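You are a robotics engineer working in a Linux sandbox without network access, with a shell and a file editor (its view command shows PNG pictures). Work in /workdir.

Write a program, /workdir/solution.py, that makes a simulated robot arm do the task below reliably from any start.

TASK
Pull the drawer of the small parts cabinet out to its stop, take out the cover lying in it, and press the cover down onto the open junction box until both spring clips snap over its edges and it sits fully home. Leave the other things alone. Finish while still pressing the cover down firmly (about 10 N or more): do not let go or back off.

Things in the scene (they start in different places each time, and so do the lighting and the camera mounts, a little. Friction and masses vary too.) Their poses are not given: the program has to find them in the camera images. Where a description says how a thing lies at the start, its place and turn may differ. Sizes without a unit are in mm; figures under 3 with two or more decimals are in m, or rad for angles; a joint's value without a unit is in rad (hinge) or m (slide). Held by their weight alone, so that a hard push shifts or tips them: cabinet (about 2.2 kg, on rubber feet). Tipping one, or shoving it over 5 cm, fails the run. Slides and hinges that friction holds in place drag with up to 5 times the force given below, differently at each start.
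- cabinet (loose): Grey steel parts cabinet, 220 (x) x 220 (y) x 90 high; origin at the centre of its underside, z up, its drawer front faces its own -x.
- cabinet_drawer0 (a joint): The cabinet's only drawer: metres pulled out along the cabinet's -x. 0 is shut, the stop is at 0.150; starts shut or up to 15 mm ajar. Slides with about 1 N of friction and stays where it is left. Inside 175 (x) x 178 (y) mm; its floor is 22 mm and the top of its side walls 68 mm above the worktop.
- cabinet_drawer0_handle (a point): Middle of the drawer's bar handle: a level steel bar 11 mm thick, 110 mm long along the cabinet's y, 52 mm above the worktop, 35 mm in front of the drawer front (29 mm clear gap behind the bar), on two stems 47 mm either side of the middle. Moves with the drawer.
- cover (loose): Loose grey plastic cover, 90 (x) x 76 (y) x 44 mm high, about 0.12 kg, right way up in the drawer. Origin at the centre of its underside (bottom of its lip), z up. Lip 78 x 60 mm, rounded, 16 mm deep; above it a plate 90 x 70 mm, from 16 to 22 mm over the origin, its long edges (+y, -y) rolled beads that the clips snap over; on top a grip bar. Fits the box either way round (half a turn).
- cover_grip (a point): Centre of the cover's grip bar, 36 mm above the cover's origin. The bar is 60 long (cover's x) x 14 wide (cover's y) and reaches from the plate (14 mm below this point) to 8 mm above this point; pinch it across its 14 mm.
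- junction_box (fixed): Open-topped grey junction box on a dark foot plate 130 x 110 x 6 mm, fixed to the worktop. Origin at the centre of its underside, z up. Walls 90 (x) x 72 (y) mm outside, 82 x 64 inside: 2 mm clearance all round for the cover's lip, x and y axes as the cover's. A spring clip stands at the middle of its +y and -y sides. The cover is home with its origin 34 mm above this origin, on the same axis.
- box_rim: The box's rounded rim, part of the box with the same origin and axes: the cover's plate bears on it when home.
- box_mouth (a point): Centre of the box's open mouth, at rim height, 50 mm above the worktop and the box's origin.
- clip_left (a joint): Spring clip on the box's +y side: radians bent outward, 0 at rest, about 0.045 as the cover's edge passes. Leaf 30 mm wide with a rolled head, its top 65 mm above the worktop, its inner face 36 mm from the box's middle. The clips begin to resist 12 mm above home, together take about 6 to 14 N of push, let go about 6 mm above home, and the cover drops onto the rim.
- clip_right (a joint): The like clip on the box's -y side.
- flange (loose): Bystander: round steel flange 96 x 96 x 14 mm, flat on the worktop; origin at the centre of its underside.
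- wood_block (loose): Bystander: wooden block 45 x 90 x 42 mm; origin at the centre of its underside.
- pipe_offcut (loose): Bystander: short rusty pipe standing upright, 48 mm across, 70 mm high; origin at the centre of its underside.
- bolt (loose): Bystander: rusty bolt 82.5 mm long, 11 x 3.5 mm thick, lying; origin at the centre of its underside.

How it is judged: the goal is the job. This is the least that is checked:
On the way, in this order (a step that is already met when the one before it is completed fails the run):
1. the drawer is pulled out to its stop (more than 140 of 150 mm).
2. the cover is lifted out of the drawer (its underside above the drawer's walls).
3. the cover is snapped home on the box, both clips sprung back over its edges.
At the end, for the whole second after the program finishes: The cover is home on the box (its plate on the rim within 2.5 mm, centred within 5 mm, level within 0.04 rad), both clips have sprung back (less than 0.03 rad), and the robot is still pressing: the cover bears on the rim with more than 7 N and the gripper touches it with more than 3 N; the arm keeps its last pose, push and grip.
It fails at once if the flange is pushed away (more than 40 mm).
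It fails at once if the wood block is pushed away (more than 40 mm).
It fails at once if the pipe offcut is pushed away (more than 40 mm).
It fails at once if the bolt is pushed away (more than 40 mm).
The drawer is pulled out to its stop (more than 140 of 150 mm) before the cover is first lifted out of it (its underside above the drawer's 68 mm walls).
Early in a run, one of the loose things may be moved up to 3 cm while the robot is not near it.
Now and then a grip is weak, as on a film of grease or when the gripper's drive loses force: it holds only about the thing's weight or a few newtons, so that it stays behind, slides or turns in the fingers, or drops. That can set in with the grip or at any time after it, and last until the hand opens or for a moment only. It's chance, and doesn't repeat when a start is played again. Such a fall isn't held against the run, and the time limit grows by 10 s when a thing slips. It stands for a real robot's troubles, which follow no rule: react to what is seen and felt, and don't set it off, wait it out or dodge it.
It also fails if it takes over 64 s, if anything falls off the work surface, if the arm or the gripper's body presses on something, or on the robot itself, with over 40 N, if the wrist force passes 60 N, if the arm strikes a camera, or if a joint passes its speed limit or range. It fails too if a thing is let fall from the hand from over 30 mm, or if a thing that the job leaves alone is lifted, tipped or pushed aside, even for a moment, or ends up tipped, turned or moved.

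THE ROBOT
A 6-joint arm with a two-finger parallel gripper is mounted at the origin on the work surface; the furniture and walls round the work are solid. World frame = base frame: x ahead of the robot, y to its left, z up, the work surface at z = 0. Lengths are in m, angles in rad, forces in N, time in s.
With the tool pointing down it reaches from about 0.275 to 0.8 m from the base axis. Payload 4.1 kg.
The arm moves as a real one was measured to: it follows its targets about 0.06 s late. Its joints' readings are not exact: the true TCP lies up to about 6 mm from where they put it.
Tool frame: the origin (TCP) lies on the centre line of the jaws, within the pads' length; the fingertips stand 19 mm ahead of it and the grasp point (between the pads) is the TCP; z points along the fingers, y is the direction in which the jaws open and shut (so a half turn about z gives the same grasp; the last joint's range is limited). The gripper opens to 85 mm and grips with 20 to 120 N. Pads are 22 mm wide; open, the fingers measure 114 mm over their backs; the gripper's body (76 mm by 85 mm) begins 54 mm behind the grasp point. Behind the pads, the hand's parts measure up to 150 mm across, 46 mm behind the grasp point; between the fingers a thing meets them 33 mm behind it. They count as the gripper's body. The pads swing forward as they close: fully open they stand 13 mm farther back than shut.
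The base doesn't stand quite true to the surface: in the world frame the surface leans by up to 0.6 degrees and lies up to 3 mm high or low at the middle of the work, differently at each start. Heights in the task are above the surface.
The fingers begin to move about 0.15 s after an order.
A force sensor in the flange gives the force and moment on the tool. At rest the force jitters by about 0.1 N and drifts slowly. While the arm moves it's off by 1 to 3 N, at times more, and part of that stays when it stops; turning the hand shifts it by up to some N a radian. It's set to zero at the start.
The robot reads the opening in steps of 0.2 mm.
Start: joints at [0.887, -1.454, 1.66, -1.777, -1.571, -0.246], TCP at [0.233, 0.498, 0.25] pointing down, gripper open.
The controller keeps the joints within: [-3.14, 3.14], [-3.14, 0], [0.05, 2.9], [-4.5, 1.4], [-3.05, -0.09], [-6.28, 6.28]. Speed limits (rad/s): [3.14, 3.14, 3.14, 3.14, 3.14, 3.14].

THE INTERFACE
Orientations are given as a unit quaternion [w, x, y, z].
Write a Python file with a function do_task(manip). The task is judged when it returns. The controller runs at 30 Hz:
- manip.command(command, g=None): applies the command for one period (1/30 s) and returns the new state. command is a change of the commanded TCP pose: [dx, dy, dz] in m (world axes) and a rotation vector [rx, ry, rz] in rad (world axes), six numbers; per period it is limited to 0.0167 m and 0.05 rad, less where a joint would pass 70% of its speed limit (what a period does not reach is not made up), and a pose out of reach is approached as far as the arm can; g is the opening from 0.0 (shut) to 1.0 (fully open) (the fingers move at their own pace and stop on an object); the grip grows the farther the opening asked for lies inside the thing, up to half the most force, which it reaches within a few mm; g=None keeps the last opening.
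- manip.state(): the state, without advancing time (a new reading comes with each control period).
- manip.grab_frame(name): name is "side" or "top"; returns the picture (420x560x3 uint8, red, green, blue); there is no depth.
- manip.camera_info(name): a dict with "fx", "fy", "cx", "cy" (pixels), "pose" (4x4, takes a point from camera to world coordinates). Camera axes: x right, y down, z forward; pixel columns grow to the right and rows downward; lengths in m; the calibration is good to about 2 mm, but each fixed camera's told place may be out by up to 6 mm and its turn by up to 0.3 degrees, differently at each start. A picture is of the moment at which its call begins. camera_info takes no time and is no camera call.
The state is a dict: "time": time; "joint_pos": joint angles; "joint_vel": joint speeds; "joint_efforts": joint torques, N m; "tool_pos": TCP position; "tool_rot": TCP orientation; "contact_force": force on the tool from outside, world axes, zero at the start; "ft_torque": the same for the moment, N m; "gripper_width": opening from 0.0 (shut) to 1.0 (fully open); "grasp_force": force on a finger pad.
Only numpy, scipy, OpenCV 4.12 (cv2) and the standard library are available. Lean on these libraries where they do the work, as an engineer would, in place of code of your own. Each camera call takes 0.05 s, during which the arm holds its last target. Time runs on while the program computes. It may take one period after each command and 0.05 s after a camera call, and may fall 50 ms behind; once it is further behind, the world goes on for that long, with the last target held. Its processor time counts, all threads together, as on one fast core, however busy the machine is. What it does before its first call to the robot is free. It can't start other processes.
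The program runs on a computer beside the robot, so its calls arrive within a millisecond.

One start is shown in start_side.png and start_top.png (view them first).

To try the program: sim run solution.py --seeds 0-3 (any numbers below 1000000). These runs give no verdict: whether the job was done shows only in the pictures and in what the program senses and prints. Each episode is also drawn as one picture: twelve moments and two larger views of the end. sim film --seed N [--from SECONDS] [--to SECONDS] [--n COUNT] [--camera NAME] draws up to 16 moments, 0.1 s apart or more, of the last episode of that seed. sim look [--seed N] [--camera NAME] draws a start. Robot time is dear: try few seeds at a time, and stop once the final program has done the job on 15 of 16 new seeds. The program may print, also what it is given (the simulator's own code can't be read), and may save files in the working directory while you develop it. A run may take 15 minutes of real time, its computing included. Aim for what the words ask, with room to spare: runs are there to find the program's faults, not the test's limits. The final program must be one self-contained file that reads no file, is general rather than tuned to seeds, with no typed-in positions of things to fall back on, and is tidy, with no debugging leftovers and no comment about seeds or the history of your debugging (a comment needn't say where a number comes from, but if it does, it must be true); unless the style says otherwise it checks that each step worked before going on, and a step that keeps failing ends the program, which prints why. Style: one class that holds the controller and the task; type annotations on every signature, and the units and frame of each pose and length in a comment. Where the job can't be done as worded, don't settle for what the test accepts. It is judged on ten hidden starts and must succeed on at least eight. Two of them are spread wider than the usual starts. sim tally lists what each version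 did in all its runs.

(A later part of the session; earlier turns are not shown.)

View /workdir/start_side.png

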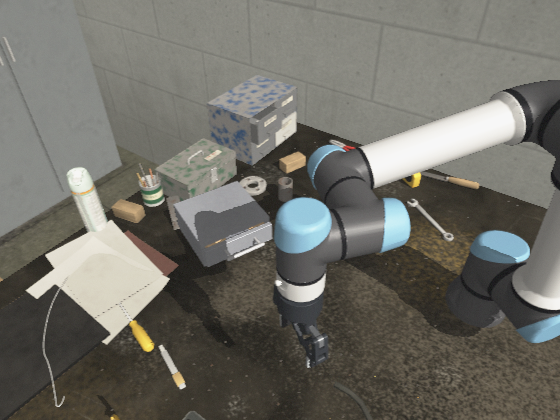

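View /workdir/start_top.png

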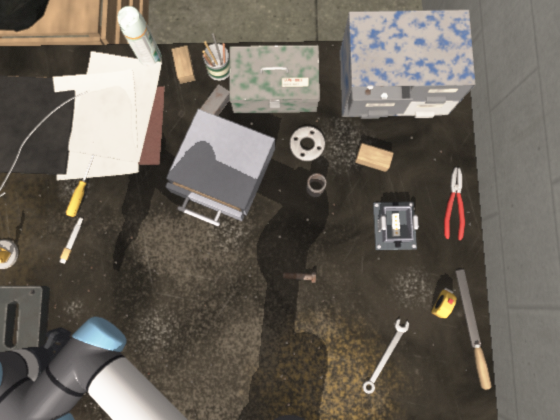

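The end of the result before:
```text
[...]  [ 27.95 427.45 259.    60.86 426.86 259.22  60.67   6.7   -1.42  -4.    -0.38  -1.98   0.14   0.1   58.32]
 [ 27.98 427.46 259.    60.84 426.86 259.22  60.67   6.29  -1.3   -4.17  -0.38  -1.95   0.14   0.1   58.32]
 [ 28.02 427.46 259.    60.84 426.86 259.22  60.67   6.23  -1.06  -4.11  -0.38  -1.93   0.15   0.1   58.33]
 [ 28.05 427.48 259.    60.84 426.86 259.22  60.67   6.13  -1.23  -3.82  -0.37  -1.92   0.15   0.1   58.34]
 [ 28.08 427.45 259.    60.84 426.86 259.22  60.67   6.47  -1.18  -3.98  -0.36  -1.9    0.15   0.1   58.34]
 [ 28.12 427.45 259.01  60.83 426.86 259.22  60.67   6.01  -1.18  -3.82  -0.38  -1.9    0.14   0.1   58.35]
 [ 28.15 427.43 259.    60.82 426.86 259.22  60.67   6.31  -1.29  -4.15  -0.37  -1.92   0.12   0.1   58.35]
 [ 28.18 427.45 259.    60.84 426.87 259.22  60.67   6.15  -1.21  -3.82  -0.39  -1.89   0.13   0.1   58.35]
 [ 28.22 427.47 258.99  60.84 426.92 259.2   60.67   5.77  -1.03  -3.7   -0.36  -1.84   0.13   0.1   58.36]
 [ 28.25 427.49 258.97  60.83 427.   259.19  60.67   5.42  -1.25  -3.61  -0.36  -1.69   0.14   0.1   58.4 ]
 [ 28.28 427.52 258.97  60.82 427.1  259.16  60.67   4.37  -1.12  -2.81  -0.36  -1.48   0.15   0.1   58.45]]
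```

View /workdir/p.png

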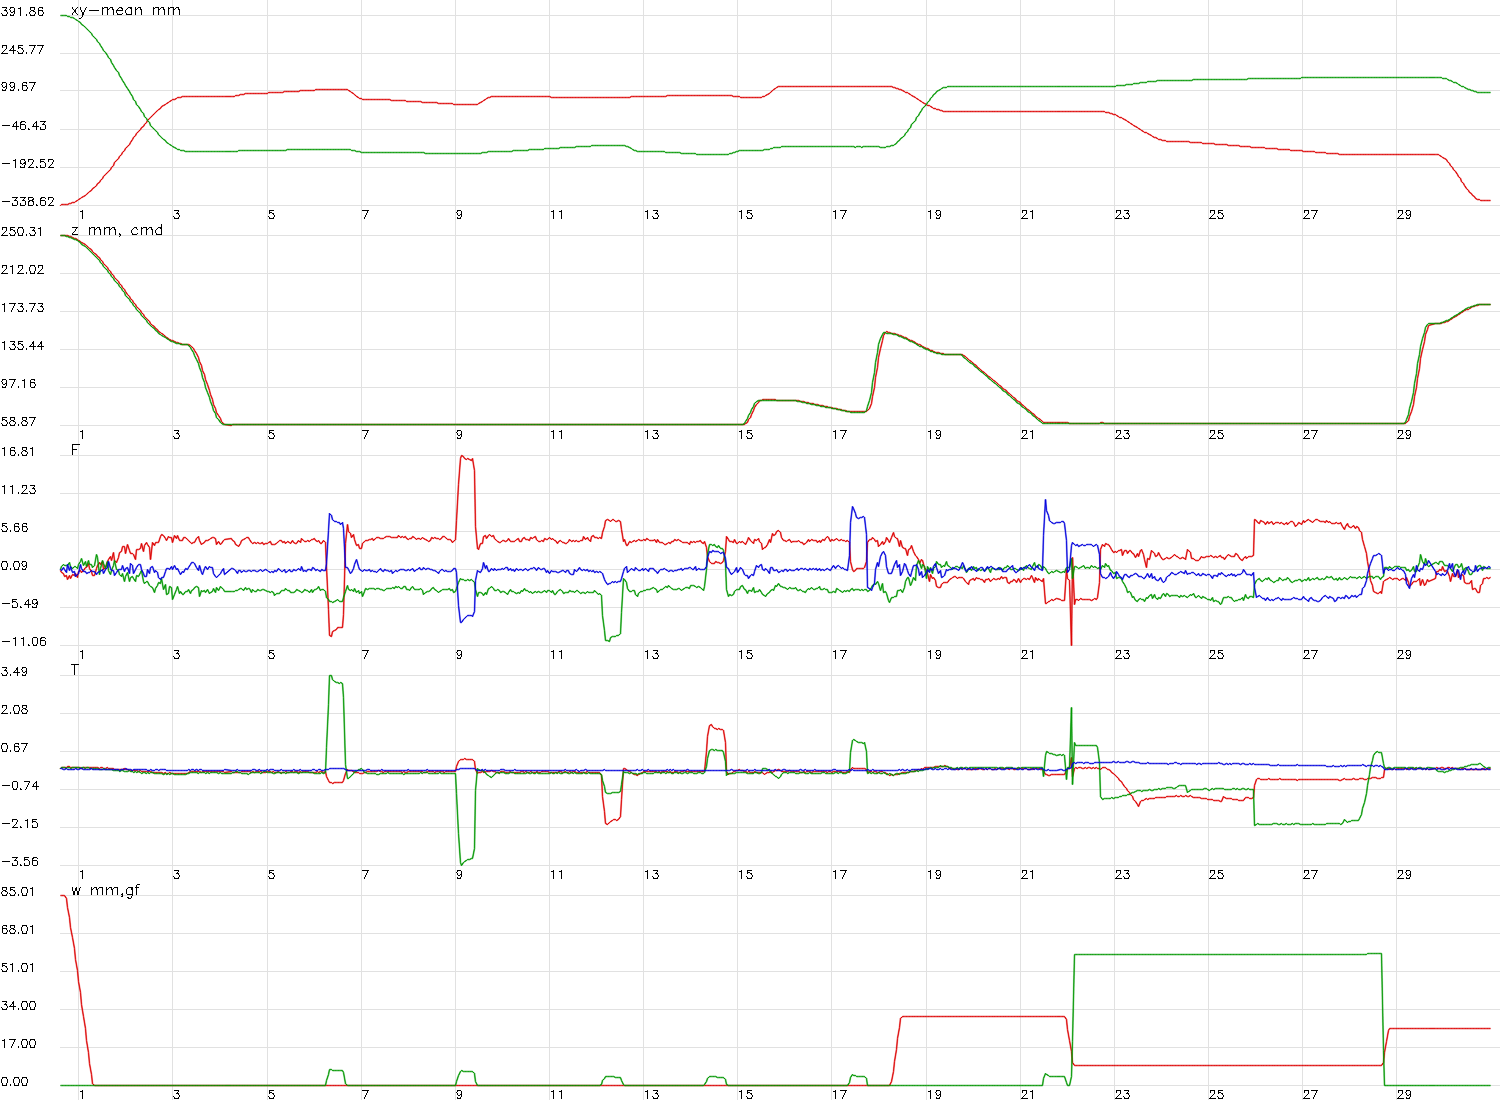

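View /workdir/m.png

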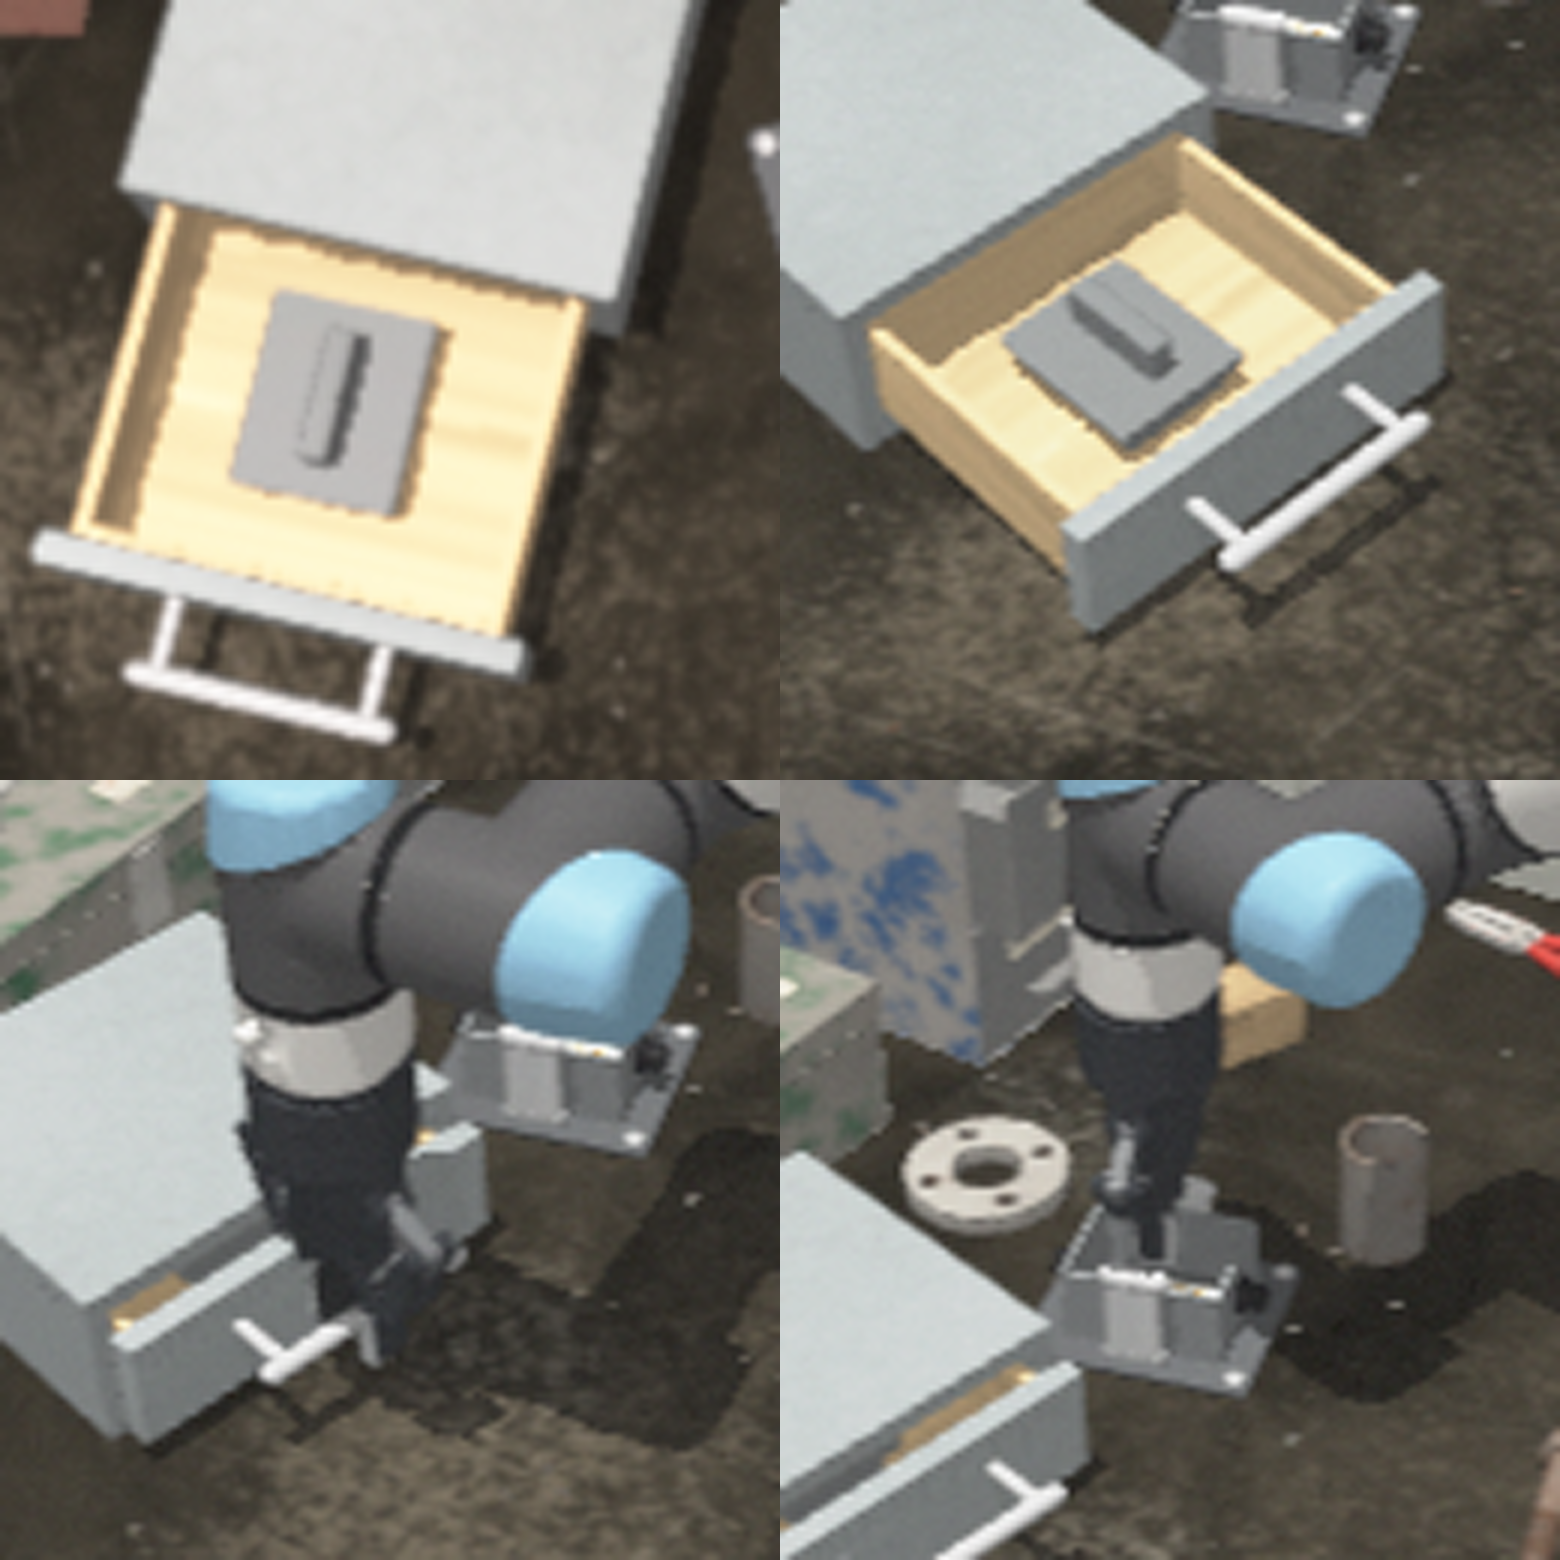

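```bash
cd /workdir; cat > solution.py <<'E'
"""Open the cabinet's drawer, take the cover out and snap it onto the junction box.

The top camera finds things by matching edge models. Its calibration and the arm's are
together worse than the cover's 2 mm clearance, so the box is first felt out with the
fingers, which also gives the offset from camera to arm coordinates.

Conventions: m, rad, N and s in the world frame, unless a comment says otherwise.
A "pose" is a planar [x, y, yaw]. A "seen" pose is in the world frame as the camera
reports it; positions handed to the arm are in the world frame as its joints report it.
The tool always points down; its yaw is the heading of its x axis (the jaws move along y).
"""
from typing import Any, Callable

import cv2
import numpy as np
from numpy.typing import ArrayLike
from scipy.ndimage import map_coordinates, spline_filter
from scipy.optimize import minimize

Array = np.ndarray

RATE = 30.0                  # Hz, control rate
UP = np.array([0.0, 0.0, 1.0])
ATTEMPTS = 4                 # tries per step before the program gives up

# Hand: m, tool frame.
STROKE = 0.085               # full opening
TIP = 0.019                  # fingertips ahead of the TCP
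PAD_WIDTH = 0.022
SENSOR_ARM = 0.26            # force sensor behind the TCP
HANDLE_OPENING = 0.028       # fits into the gap behind the handle
COVER_OPENING = 0.034
COVER_SWING = 0.0012         # fingertips' advance from COVER_OPENING to the grip bar's width

# Things: m, in each thing's own frame; heights are above the worktop.
CABINET_FRONT = -0.095       # x of the front edge of the cabinet's top
CABINET_HEIGHT = 0.090
HANDLE_SHUT = -0.145         # x of the handle in the cabinet's frame, drawer shut
HANDLE_HEIGHT = 0.052
DRAWER_TRAVEL = 0.150
DRAWER_FLOOR = 0.022
DRAWER_HALF = np.array([0.0875, 0.089])   # half the inside, x and y
DRAWER_MIDDLE = 0.140        # x from the handle to the middle of the inside
COVER_HALF = np.array([0.045, 0.038])     # half the outline, x and y
PLATE_TOP = 0.022            # above the cover's underside
MOUTH_HALF = np.array([0.041, 0.032])     # half the box's inside, x and y
RIM_HEIGHT = 0.050
CLIP_HEIGHT = 0.065
HOME_HEIGHT = 0.034          # the cover's underside when home

# Motion: m, world frame.
TRAVEL_HEIGHT = 0.135        # TCP of the empty hand, clear of everything in the work area
CARRY_HEIGHT = 0.105         # underside of the carried cover
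LOOKOUT = np.array([0.30, -0.15, 0.16])   # TCP position that leaves the top view free
SEARCH_AREA = np.array([[0.20, -0.55], [0.90, 0.60]])   # lowest and highest [x, y]

PRESS_FORCE = 22.0           # N, passes the clips and is held at the end
YIELD = 1.2e-5               # m per N and period, sideways give under load


class CoverFitter:
    """The arm's controller, the vision and the steps of the task."""

    def __init__(self, manip: Any) -> None:
        self.manip = manip
        self.camera = manip.camera_info("top")
        self.state = manip.state()
        w, x, y, z = self.state["tool_rot"]
        self.target = np.array(self.state["tool_pos"])   # m, commanded TCP, world frame
        self.yaw = 2.0 * np.arctan(y / x)                # rad, commanded tool yaw
        self.zero = np.zeros(6)          # N and N m, world axes: the unloaded sensor's reading
        self.offset = np.zeros(3)        # m, world axes: add to a seen point to reach it
        self.box = np.zeros(3)           # seen pose of the box
        self.mouth = np.zeros(3)         # m, centre of the box's mouth as felt by the arm
        self.cabinet = np.zeros(3)       # seen pose of the cabinet
        self.handle = np.zeros(3)        # seen pose of the handle
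        self.frame = np.zeros(0)         # latest top picture
        self.backdrop = np.zeros(0)      # top picture with the cover still in the open drawer

    # ------------------------------------------------------------------ geometry

    @staticmethod
    def axes(yaw: float) -> tuple[Array, Array]:
        """World unit vectors of the x and y axes of a frame turned by yaw (rad)."""
        c, s = np.cos(yaw), np.sin(yaw)
        return np.array([c, s, 0.0]), np.array([-s, c, 0.0])

    @staticmethod
    def half_turn_near(yaw: float, reference: float) -> float:
        """Of yaw and its half turns, the one nearest to reference (all rad)."""
        return reference + (yaw - reference + np.pi / 2) % np.pi - np.pi / 2

    def local(self, pose: Array, point: Array) -> Array:
        """[x, y] (m) of a world point in the frame of a pose."""
        return np.array(self.axes(pose[2]))[:, :2] @ (point[:2] - pose[:2])

    def reach(self, pose: Array, height: float) -> Array:
        """Arm position (m, world) at a height (m) above the worktop over a seen pose."""
        return np.array([pose[0], pose[1], height]) + self.offset

    # --------------------------------------------------------------- edge models
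    # A model has a row per edge point: x, y, z (m, the thing's frame), the unit normal
    # nx, ny, and a polarity: +1 lighter along the normal, -1 darker, 0 either.

    @staticmethod
    def outline(centre: ArrayLike, size: ArrayLike, height: float, polarity: int,
                spacing: float = 0.008) -> Array:
        """Model of a level rectangle, normals inward; lengths in m, the thing's frame."""
        rows = []
        size = np.asarray(size)
        for normal in np.array([[1, 0], [-1, 0], [0, 1], [0, -1]]):
            along = np.abs(normal[::-1])
            count = max(2, round(size @ along / spacing))
            for share in (np.arange(count) + 0.5) / count - 0.5:
                point = centre + size * (share * along - normal / 2)
                rows.append([*point, height, *normal, polarity])
        return np.array(rows)

    def box_model(self) -> Array:
        """Foot plate, terminal strip, rim, clip heads and foot screws (m, box frame)."""
        parts = [self.outline((0, 0), (0.130, 0.110), 0.006, 1),
                 self.outline((0, 0), (0.061, 0.020), 0.020, 1),
                 self.outline((0, 0), (0.090, 0.072), RIM_HEIGHT, 1, 0.016),
                 self.outline((0, 0), 2 * MOUTH_HALF, RIM_HEIGHT, -1, 0.016)]
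        for side in (-1, 1):
            parts.append(self.outline((0, side * 0.042), (0.035, 0.011), 0.064, 1))
            parts += [self.outline((end * 0.0574, side * 0.0476), (0.010, 0.010), 0.010, 1)
                      for end in (-1, 1)]
        return np.vstack(parts)

    def cabinet_model(self) -> Array:
        """The cabinet's top (m, cabinet frame)."""
        return self.outline((0.0075, 0), (0.205, 0.222), CABINET_HEIGHT, 0, 0.016)

    def handle_model(self) -> Array:
        """The bar and the sides of its stems (m, from the bar's middle, cabinet axes)."""
        stems = np.vstack([self.outline((0.019, y), (0.022, 0.008), HANDLE_HEIGHT, 1, 0.005)
                           for y in (-0.047, 0.047)])
        bar = self.outline((0, 0), (0.011, 0.116), HANDLE_HEIGHT, 1)
        return np.vstack([bar, stems[stems[:, 3] == 0]])

    def cover_model(self, underside: float) -> Array:
        """The cover's plate (m, cover frame), its underside that high (m) above the worktop."""
        return self.outline((0, 0), 2 * COVER_HALF, underside + PLATE_TOP - 0.003, 1, 0.006)

    # -------------------------------------------------------------------- vision

    def look(self) -> None:
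        self.frame = self.manip.grab_frame("top").astype(np.float32)

    @staticmethod
    def lightness(frame: Array) -> Array:
        """Log brightness, in which an edge is as strong in a shadow as outside it."""
        return np.log(frame.mean(axis=2) + 20.0)

    @staticmethod
    def greyness(frame: Array) -> Array:
        """Log of blue over red: grey plastic stands out from wood and worktop, shadows don't."""
        return 2.0 * np.log((frame[..., 2] + 20.0) / (frame[..., 0] + 20.0))

    def project(self, points: Array) -> Array:
        """Top-camera pixels [column, row] of world points (m)."""
        cam = self.camera
        ray = (points - cam["pose"][:3, 3]) @ cam["pose"][:3, :3]
        return ray[..., :2] / ray[..., 2:] * [cam["fx"], cam["fy"]] + [cam["cx"], cam["cy"]]

    def place(self, model: Array, pose: ArrayLike) -> tuple[Array, Array]:
        """World points (m) and normals of a model standing at a pose."""
        turn = np.array(self.axes(pose[2]))
        origin = np.array([pose[0], pose[1], 0.0])
        return model[:, :2] @ turn + model[:, 2:3] * UP + origin, model[:, 3:5] @ turn

    def search(self, image: Array, model: Array, area: Array, yaws: Array) -> Array:
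        """Best pose of a model on a 3 mm grid over an area (m, world) and the yaws (rad)."""
        cell = 0.003
        pad = int(np.hypot(model[:, 0], model[:, 1]).max() / cell) + 2
        nx, ny = ((area[1] - area[0]) / cell).astype(int) + 1
        gx, gy = area[0][:, None, None] + cell * np.mgrid[-pad:nx + pad, -pad:ny + pad]
        slopes = {}
        for height in np.unique(model[:, 2]):
            pixels = self.project(np.dstack([gx, gy, np.full_like(gx, height)]))
            plan = cv2.remap(image, pixels.astype(np.float32), None, cv2.INTER_LINEAR,
                             borderMode=cv2.BORDER_REPLICATE)
            dx, dy = cv2.Sobel(plan, -1, 0, 1), cv2.Sobel(plan, -1, 1, 0)
            norm = cv2.magnitude(dx, dy) + 0.6
            slopes[height] = dx / norm, dy / norm
        kinds, kind_of = np.unique(model[:, 2:], axis=0, return_inverse=True)
        best_votes, best = -np.inf, np.zeros(3)
        for yaw in yaws:
            points, normals = self.place(model, (0.0, 0.0, yaw))
            cells = pad + np.rint(points[:, :2] / cell).astype(int)
            votes = np.zeros((nx, ny), np.float32)
            for kind, (height, _, _, polarity) in enumerate(kinds):
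                members = kind_of.ravel() == kind
                normal = normals[members][0] * (polarity or 1)
                slope = cv2.addWeighted(slopes[height][0], normal[0],
                                        slopes[height][1], normal[1], 0)
                slope = slope if polarity else np.abs(slope)
                for i, j in cells[members]:
                    votes += slope[i:i + nx, j:j + ny]
            if votes.max() > best_votes:
                best_votes = votes.max()
                i, j = np.unravel_index(votes.argmax(), votes.shape)
                best = np.array([*(area[0] + cell * np.array([i, j])), yaw])
        return best

    def find(self, image: Array, model: Array, area: Array, yaws: Array) -> tuple[Array, float]:
        """Seen pose of a model to a fraction of a pixel, and how well it fits (up to 1)."""
        start = self.search(image, model, area, yaws)
        spline = spline_filter(cv2.GaussianBlur(image, (0, 0), 0.5))
        scale = np.array([0.002, 0.002, 0.03])   # m, m, rad

        def misfit(shift: Array) -> float:
            points, normals = self.place(model, start + shift * scale)
            pixels = self.project(np.stack([points + 0.0015 * normals, points - 0.0015 * normals]))
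            ahead, behind = map_coordinates(spline, [pixels[..., 1], pixels[..., 0]],
                                            prefilter=False, mode="nearest")
            rise = ahead - behind
            return -np.tanh(np.where(model[:, 5] == 0, np.abs(rise), rise * model[:, 5]) / 0.6).mean()

        fit = minimize(misfit, np.zeros(3), method="Nelder-Mead", options={
            "initial_simplex": np.vstack([np.zeros(3), np.eye(3)]), "xatol": 0.02, "fatol": 1e-4})
        return start + fit.x * scale, -fit.fun

    def see_box(self) -> bool:
        self.box, fit = self.find(self.lightness(self.frame), self.box_model(), SEARCH_AREA,
                                  np.radians(np.arange(-90, 90, 4)))
        print(f"box {self.box.round(4)} fit {fit:.2f}") #DBG
        return fit > 0.2

    def see_drawer(self) -> float | None:
        """Find the cabinet and its handle; return how far (m) the drawer is out."""
        image = self.lightness(self.frame)
        self.handle, handle_fit = self.find(image, self.handle_model(), SEARCH_AREA,
                                            np.radians(np.arange(-88, 90, 4)))
        inward, _ = self.axes(self.handle[2])
        ends = self.handle[:2] + np.outer([-HANDLE_SHUT, DRAWER_TRAVEL - HANDLE_SHUT], inward[:2])
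        area = np.array([ends.min(axis=0) - 0.01, ends.max(axis=0) + 0.01])
        self.cabinet, cabinet_fit = self.find(image, self.cabinet_model(), area,
                                              self.handle[2] + np.radians([-2, 0, 2]))
        along, across = self.local(self.cabinet, self.handle)
        print(f"cab {self.cabinet.round(4)} fit {cabinet_fit:.2f} {handle_fit:.2f} out {HANDLE_SHUT-along:.4f} across {across:.4f}") #DBG
        if min(handle_fit, cabinet_fit) < 0.2 or abs(across) > 0.008:
            return None
        return HANDLE_SHUT - along

    def see_cover(self) -> tuple[Array, float] | None:
        """The cover's seen pose and the height (m) of its underside above the worktop."""
        yaws = np.radians(np.arange(-90, 90, 4))
        middle = self.handle[:2] + DRAWER_MIDDLE * self.axes(self.cabinet[2])[0][:2]
        pose, fit = self.find(self.greyness(self.frame), self.cover_model(DRAWER_FLOOR),
                              np.array([middle - 0.07, middle + 0.07]), yaws)
        print(f"cover {pose.round(4)} fit {fit:.2f} in cab {self.local(self.cabinet,pose).round(4)} {pose[2]-self.cabinet[2]:.2f}") #DBG
        return (pose, DRAWER_FLOOR) if fit > 0.2 else None

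    # -------------------------------------------------------------------- motion

    @property
    def position(self) -> Array:
        """Measured TCP (m, world)."""
        return np.array(self.state["tool_pos"])

    @property
    def opening(self) -> float:
        """Measured opening of the jaws (m)."""
        return self.state["gripper_width"] * STROKE

    @property
    def load(self) -> Array:
        """Force (N) and moment (N m) on the tool since the last tare, world axes."""
        return np.r_[self.state["contact_force"], self.state["ft_torque"]] - self.zero

    @property
    def side_force(self) -> Array:
        """Level force (N, world axes) at the TCP, from the moment, which is the quieter signal."""
        return np.cross(UP, self.load[3:]) / SENSOR_ARM

    def step(self, position: Array, yaw: float | None = None, opening: float | None = None) -> None:
        """One period toward a TCP position (m, world), a yaw (rad) and an opening (m)."""
        yaw = self.yaw if yaw is None else yaw
        self.state = self.manip.command([*(position - self.target), 0.0, 0.0, yaw - self.yaw],
                                        None if opening is None else opening / STROKE)
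        self.target, self.yaw = np.array(position), yaw

    def hold(self, seconds: float, opening: float | None = None) -> None:
        """Stay put, optionally ordering an opening (m)."""
        for _ in range(round(seconds * RATE)):
            self.step(self.target, opening=opening)

    def move(self, goal: Array, yaw: float | None = None, opening: float | None = None,
             speed: float = 0.45, stop: Callable[[], bool] = lambda: False) -> bool:
        """Smooth straight move to a goal (m, world) at a peak speed (m/s); False if stopped."""
        start, start_yaw = self.target, self.yaw
        turn = 0.0 if yaw is None else yaw - start_yaw
        distance = np.linalg.norm(goal - start)
        seconds = max(np.pi / 2 * max(distance / speed, abs(turn) / 1.3), 2.0 * np.sqrt(distance))
        for phase in np.linspace(0.0, np.pi, int(seconds * RATE) + 3)[1:]:
            share = (1.0 - np.cos(phase)) / 2
            self.step(start + share * (goal - start), start_yaw + share * turn, opening)
            if stop():
                return False
        return True

    def rise(self) -> None:
        """Go straight up to the travel height."""
        self.move(np.r_[self.target[:2], max(self.target[2], TRAVEL_HEIGHT + self.offset[2])])

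    def tare(self) -> None:
        """Come to rest out of contact; zero the force and take up any lost part of a move."""
        self.hold(0.17)
        readings = []
        for _ in range(4):
            self.step(self.target)
            readings.append(self.load)
        self.zero = self.zero + np.mean(readings, axis=0)
        if np.linalg.norm(self.position - self.target) > 0.001:
            self.target = self.position

    def touch(self, direction: Array, distance: float, speed: float = 0.014) -> Array | None:
        """Feel with the empty fingers along a world direction, up to a distance (m) at a speed
        (m/s). Returns the TCP (m, world) at the contact and stays there, or None."""
        for _ in range(int(np.ceil(distance / speed * RATE))):
            self.step(self.target + direction * speed / RATE)
            if self.state["grasp_force"] > 0.8 or -self.load[:3] @ direction > 7.0:
                contact = self.position
                self.step(contact)
                return contact
        return None

    def withdraw_and_look(self) -> None:
        self.rise()
        self.move(LOOKOUT, self.half_turn_near(self.box[2] + np.pi / 4, self.box[2]))
        self.hold(0.1)
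        self.look()

    def holds(self, thickness: float) -> bool:
        """Whether the jaws are shut on something of about this thickness (m)."""
        return abs(self.opening - thickness) < 0.005

    # ---------------------------------------------------------------------- task
    # Each step returns None when it has worked, or else what went wrong.

    def feel_box(self) -> str | None:
        """Measure the box's mouth by touching its walls and rim with the shut fingers."""
        self.look()
        if not self.see_box():
            return "the junction box is not to be seen"
        ex, ey = self.axes(self.box[2])
        self.offset = np.zeros(3)
        self.rise()
        self.move(self.reach(self.box, TRAVEL_HEIGHT), self.box[2], 0.0)
        self.move(self.reach(self.box, CLIP_HEIGHT + TIP + 0.008))
        self.tare()
        if self.touch(-UP, self.target[2] - (RIM_HEIGHT + TIP - 0.013), 0.04) is not None:
            self.withdraw_and_look()
            return "the fingers do not enter the box"

        self.move(self.target + 0.012 * ex)
        end = self.touch(ex, 0.04)
        left = right = rim = None
        if end is not None:
            self.move(end - 0.002 * ex + 0.002 * ey)
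            left = self.touch(ey, 0.04)
        if left is not None:
            self.move(left - 0.028 * ey)
            right = self.touch(-ey, 0.025)
        if right is not None:
            inside = (left + right) / 2
            self.move(inside)
            above = inside + 0.022 * UP
            self.move(above)
            self.move(above + (0.004 + PAD_WIDTH / 2) * ex)
            rim = self.touch(-UP, 0.022)
        if rim is None:
            self.withdraw_and_look()
            return "the box's walls are not where they were seen"
        self.mouth = (ex * (end @ ex + PAD_WIDTH / 2 - MOUTH_HALF[0]) + ey * (inside @ ey)
                      + UP * (rim[2] - TIP))
        self.offset = self.mouth - self.reach(self.box, RIM_HEIGHT)
        print(f"t {self.state['time']:.1f} offset {(self.offset*1e3).round(1)} span {(left-right)@ey:.4f}") #DBG
        return None

    def pull_handle(self) -> Array | None:
        """Grip the handle and draw it to the stop; returns the TCP there (m, world)."""
        inward, across = self.axes(self.cabinet[2])
        yaw = self.half_turn_near(self.cabinet[2] + np.pi / 2, self.yaw)
        grasp = self.reach(self.handle, HANDLE_HEIGHT + 0.011) - 0.0015 * inward
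        stop = self.reach(self.cabinet, 0.0) + (HANDLE_SHUT - DRAWER_TRAVEL) * inward
        self.move(np.r_[grasp[:2], TRAVEL_HEIGHT + self.offset[2]], yaw, HANDLE_OPENING)
        self.move(grasp + 0.05 * UP)
        self.tare()
        contact = self.touch(-UP, 0.05, 0.04)
        if contact is not None:
            print("handle contact", contact - grasp) #DBG
            if contact[2] > grasp[2] + 0.005:
                return None
            self.move(contact + 0.001 * UP)
        self.hold(0.5, 0.0)

        speed, drag, reached = 0.0, [], False
        while self.holds(0.010) and not reached:
            remaining = (self.target - stop) @ inward
            speed = min(speed + 0.3 / RATE, 0.10, max(0.012, 3.0 * (remaining - 0.008)))
            give = (self.side_force @ across) * across + self.load[2] * UP
            self.step(self.target - inward * speed / RATE + YIELD * give)
            # The cabinet slides under little more than the drawer's own drag, so the stop
            # is told by a small step in the pull.
            drag.append(self.side_force @ inward)
            stepped = remaining < 0.008 and len(drag) > 8 and drag[-1] > np.median(drag[-8:-2]) + 1.5
            reached = stepped or remaining < -0.006 or drag[-1] > 20.0
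        at_stop = self.position if reached else None
        print(f"t {self.state['time']:.1f} pulled {reached} rem {(self.position-stop)@inward:.4f} drag {np.round(drag[-12:],1)}") #DBG
        self.step(self.position)
        self.hold(0.35, HANDLE_OPENING - 0.004)
        return at_stop

    def open_drawer(self) -> str | None:
        """Pull the drawer out, and check in the picture that it stands at its stop."""
        self.withdraw_and_look()
        if self.see_drawer() is None:
            return "the cabinet is not to be seen"
        at_stop = self.pull_handle()
        self.withdraw_and_look()
        out = self.see_drawer()
        if at_stop is None or out is None or out < DRAWER_TRAVEL - 0.004:
            return "the drawer did not come out to its stop"
        inward, _ = self.axes(self.cabinet[2])
        error = (at_stop - self.reach(self.handle, HANDLE_HEIGHT)) @ inward
        print(f"handle offset err {error:.4f}") #DBG
        self.offset = self.offset + inward * np.clip(error, -0.006, 0.006)
        self.backdrop = self.frame
        return None

    def pick_cover(self) -> str | None:
        """Pinch the grip bar with the fingertips on the plate, and lift the cover clear."""
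        found = self.see_cover()
        if found is None:
            return "the cover is not to be seen lying the right way up"
        pose, underside = found
        grasp = self.reach(pose, underside + PLATE_TOP + TIP)
        self.move(np.r_[grasp[:2], TRAVEL_HEIGHT + self.offset[2]],
                  self.half_turn_near(pose[2], self.box[2]), COVER_OPENING)
        self.move(grasp + 0.032 * UP)
        self.tare()
        plate = self.touch(-UP, 0.025, 0.04)
        if plate is None:
            plate = self.touch(-UP, 0.016)
        print(f"t {self.state['time']:.1f} plate {None if plate is None else (plate-grasp).round(4)}") #DBG
        if plate is None or plate[2] > grasp[2] + 0.012:
            return "the fingers missed the cover's grip bar"
        self.move(plate + COVER_SWING * UP)
        self.hold(0.6, 0.0)
        if not self.holds(0.013):
            return "the jaws did not close on the grip bar"
        self.move(self.target + (CARRY_HEIGHT - underside) * UP, speed=0.15,
                  stop=lambda: not self.holds(0.013))
        return None if self.holds(0.013) else "the cover slipped from the fingers"

    def press(self) -> bool:
        """Press down, giving way sideways, until the cover stands still under the full force."""
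        heights = []
        for _ in range(round(8 * RATE)):
            force = self.load[:3]
            down = np.clip(2e-5 * (PRESS_FORCE - force[2]), -0.0004, 0.0004)
            self.step(self.target - down * UP + YIELD * force * [1, 1, 0])
            heights.append(self.position[2])
            if len(heights) > 10 and heights[-10] - heights[-1] < 0.0001 and force[2] > PRESS_FORCE - 3:
                return True
        return False

    def fit_cover(self) -> str | None:
        fault = self.pick_cover()
        if fault is None:
            home = self.mouth + (HOME_HEIGHT - RIM_HEIGHT + PLATE_TOP + TIP) * UP
            self.move(home + (CARRY_HEIGHT - HOME_HEIGHT) * UP, self.box[2], speed=0.35)
            self.move(home + (CLIP_HEIGHT + 0.005 - HOME_HEIGHT) * UP, speed=0.1)
            self.tare()
            self.press()
            print(f"t {self.state['time']:.1f} end {((self.position-home)*1e3).round(1)} {self.load.round(1)}") #DBG
            return None
        self.hold(0.4, COVER_OPENING)
        self.withdraw_and_look()
        return fault

    def run(self) -> None:
        for stage in (self.feel_box, self.open_drawer, self.fit_cover):
            for _ in range(ATTEMPTS):
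                fault = stage()
                if fault is None:
                    break
                print(f"{self.state['time']:.1f} s: {fault}")
            else:
                print(f"Giving up: {stage.__name__} failed {ATTEMPTS} times; last, {fault}.")
                return
        print(f"The cover is home, pressed with {self.load[2]:.0f} N.")


def do_task(manip: Any) -> None:
    CoverFitter(manip).run()
E
cat > off.py <<'E'
import pickle,numpy as np,cv2,time
from solution import *
class M:
    def __init__(s,ci): s.ci=ci
    def camera_info(s,n): return s.ci
    def state(s): return dict(tool_rot=[0,.84,.53,0],tool_pos=np.zeros(3))
def mk(ci,f):
    c=CoverFitter(M(ci));c.frame=f.astype('f');return c
if __name__=='__main__':
  for k in range(12):
    d=pickle.load(open(f'data/start_{k}.pkl','rb'));c=mk(d['top_info'],d['top'][0]);t=time.time();c.see_box();c.see_drawer();print(time.time()-t)
  c=mk(d['top_info'],cv2.imread('start_top.png')[:,:,::-1]);c.see_box();c.see_drawer()
  d=pickle.load(open('runs/25171429.pkl','rb'));c=mk(d['info']['top'],d['frames'][-1][2]);c.see_drawer();c.see_cover()
E
python3 off.py
```

```text
box [ 0.6514 -0.0259  0.2807] fit 0.45
cab [ 0.7505  0.182  -0.2216] fit 0.55 0.66 out 0.0132 across 0.0005
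0.2887251377105713
box [ 0.4229 -0.1197 -0.0563] fit 0.50
cab [ 0.7264  0.1565 -0.5392] fit 0.54 0.67 out 0.0106 across 0.0010
0.28095197677612305
box [ 0.4712 -0.0714 -0.136 ] fit 0.45
cab [0.6698 0.3953 0.2689] fit 0.41 0.61 out 0.0045 across 0.0001
0.29923272132873535
box [ 0.4752 -0.287  -0.0552] fit 0.46
cab [0.6092 0.307  0.1088] fit 0.54 0.62 out 0.0018 across 0.0001
0.283949613571167
box [ 0.577  -0.1881 -0.0595] fit 0.49
cab [ 0.7462  0.1899 -0.0599] fit 0.65 0.70 out 0.0091 across 0.0003
0.2798275947570801
box [ 0.5132 -0.2386 -0.0553] fit 0.47
cab [0.6767 0.2491 0.1584] fit 0.58 0.62 out 0.0010 across 0.0007
0.2736990451812744
box [ 0.597  -0.3386 -0.3918] fit 0.44
cab [0.6712 0.3048 0.0306] fit 0.47 0.57 out 0.0153 across 0.0005
0.2863738536834717
box [ 0.5937 -0.2936 -0.1958] fit 0.47
cab [ 0.6677  0.2594 -0.4776] fit 0.53 0.61 out 0.0068 across 0.0008
0.28136563301086426
box [ 0.5142 -0.208  -0.2536] fit 0.48
cab [ 0.708   0.2501 -0.0178] fit 0.61 0.62 out 0.0135 across 0.0004
0.27547764778137207
box [ 0.5277 -0.0898  0.0601] fit 0.43
cab [ 0.6749  0.1309 -0.3996] fit 0.48 0.58 out 0.0091 across -0.0001
0.2807469367980957
box [ 0.4465 -0.1048  0.1307] fit 0.50
cab [ 0.6823  0.1699 -0.1059] fit 0.62 0.68 out 0.0016 across 0.0010
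0.28214430809020996
box [ 0.6268 -0.2685 -0.3985] fit 0.48
cab [ 0.6852  0.1192 -0.3375] fit 0.65 0.65 out 0.0107 across -0.0006
0.2813434600830078
box [ 0.5698 -0.2864  0.0257] fit 0.38
cab [ 0.7341  0.1965 -0.3743] fit 0.35 0.57 out 0.0153 across -0.0014
cab [ 0.722   0.1879 -0.2289] fit 0.56 0.62 out 0.1514 across 0.0004
cover [ 0.5671  0.2276 -0.2109] fit 0.47 in cab [-0.1599  0.0034] 0.02
```

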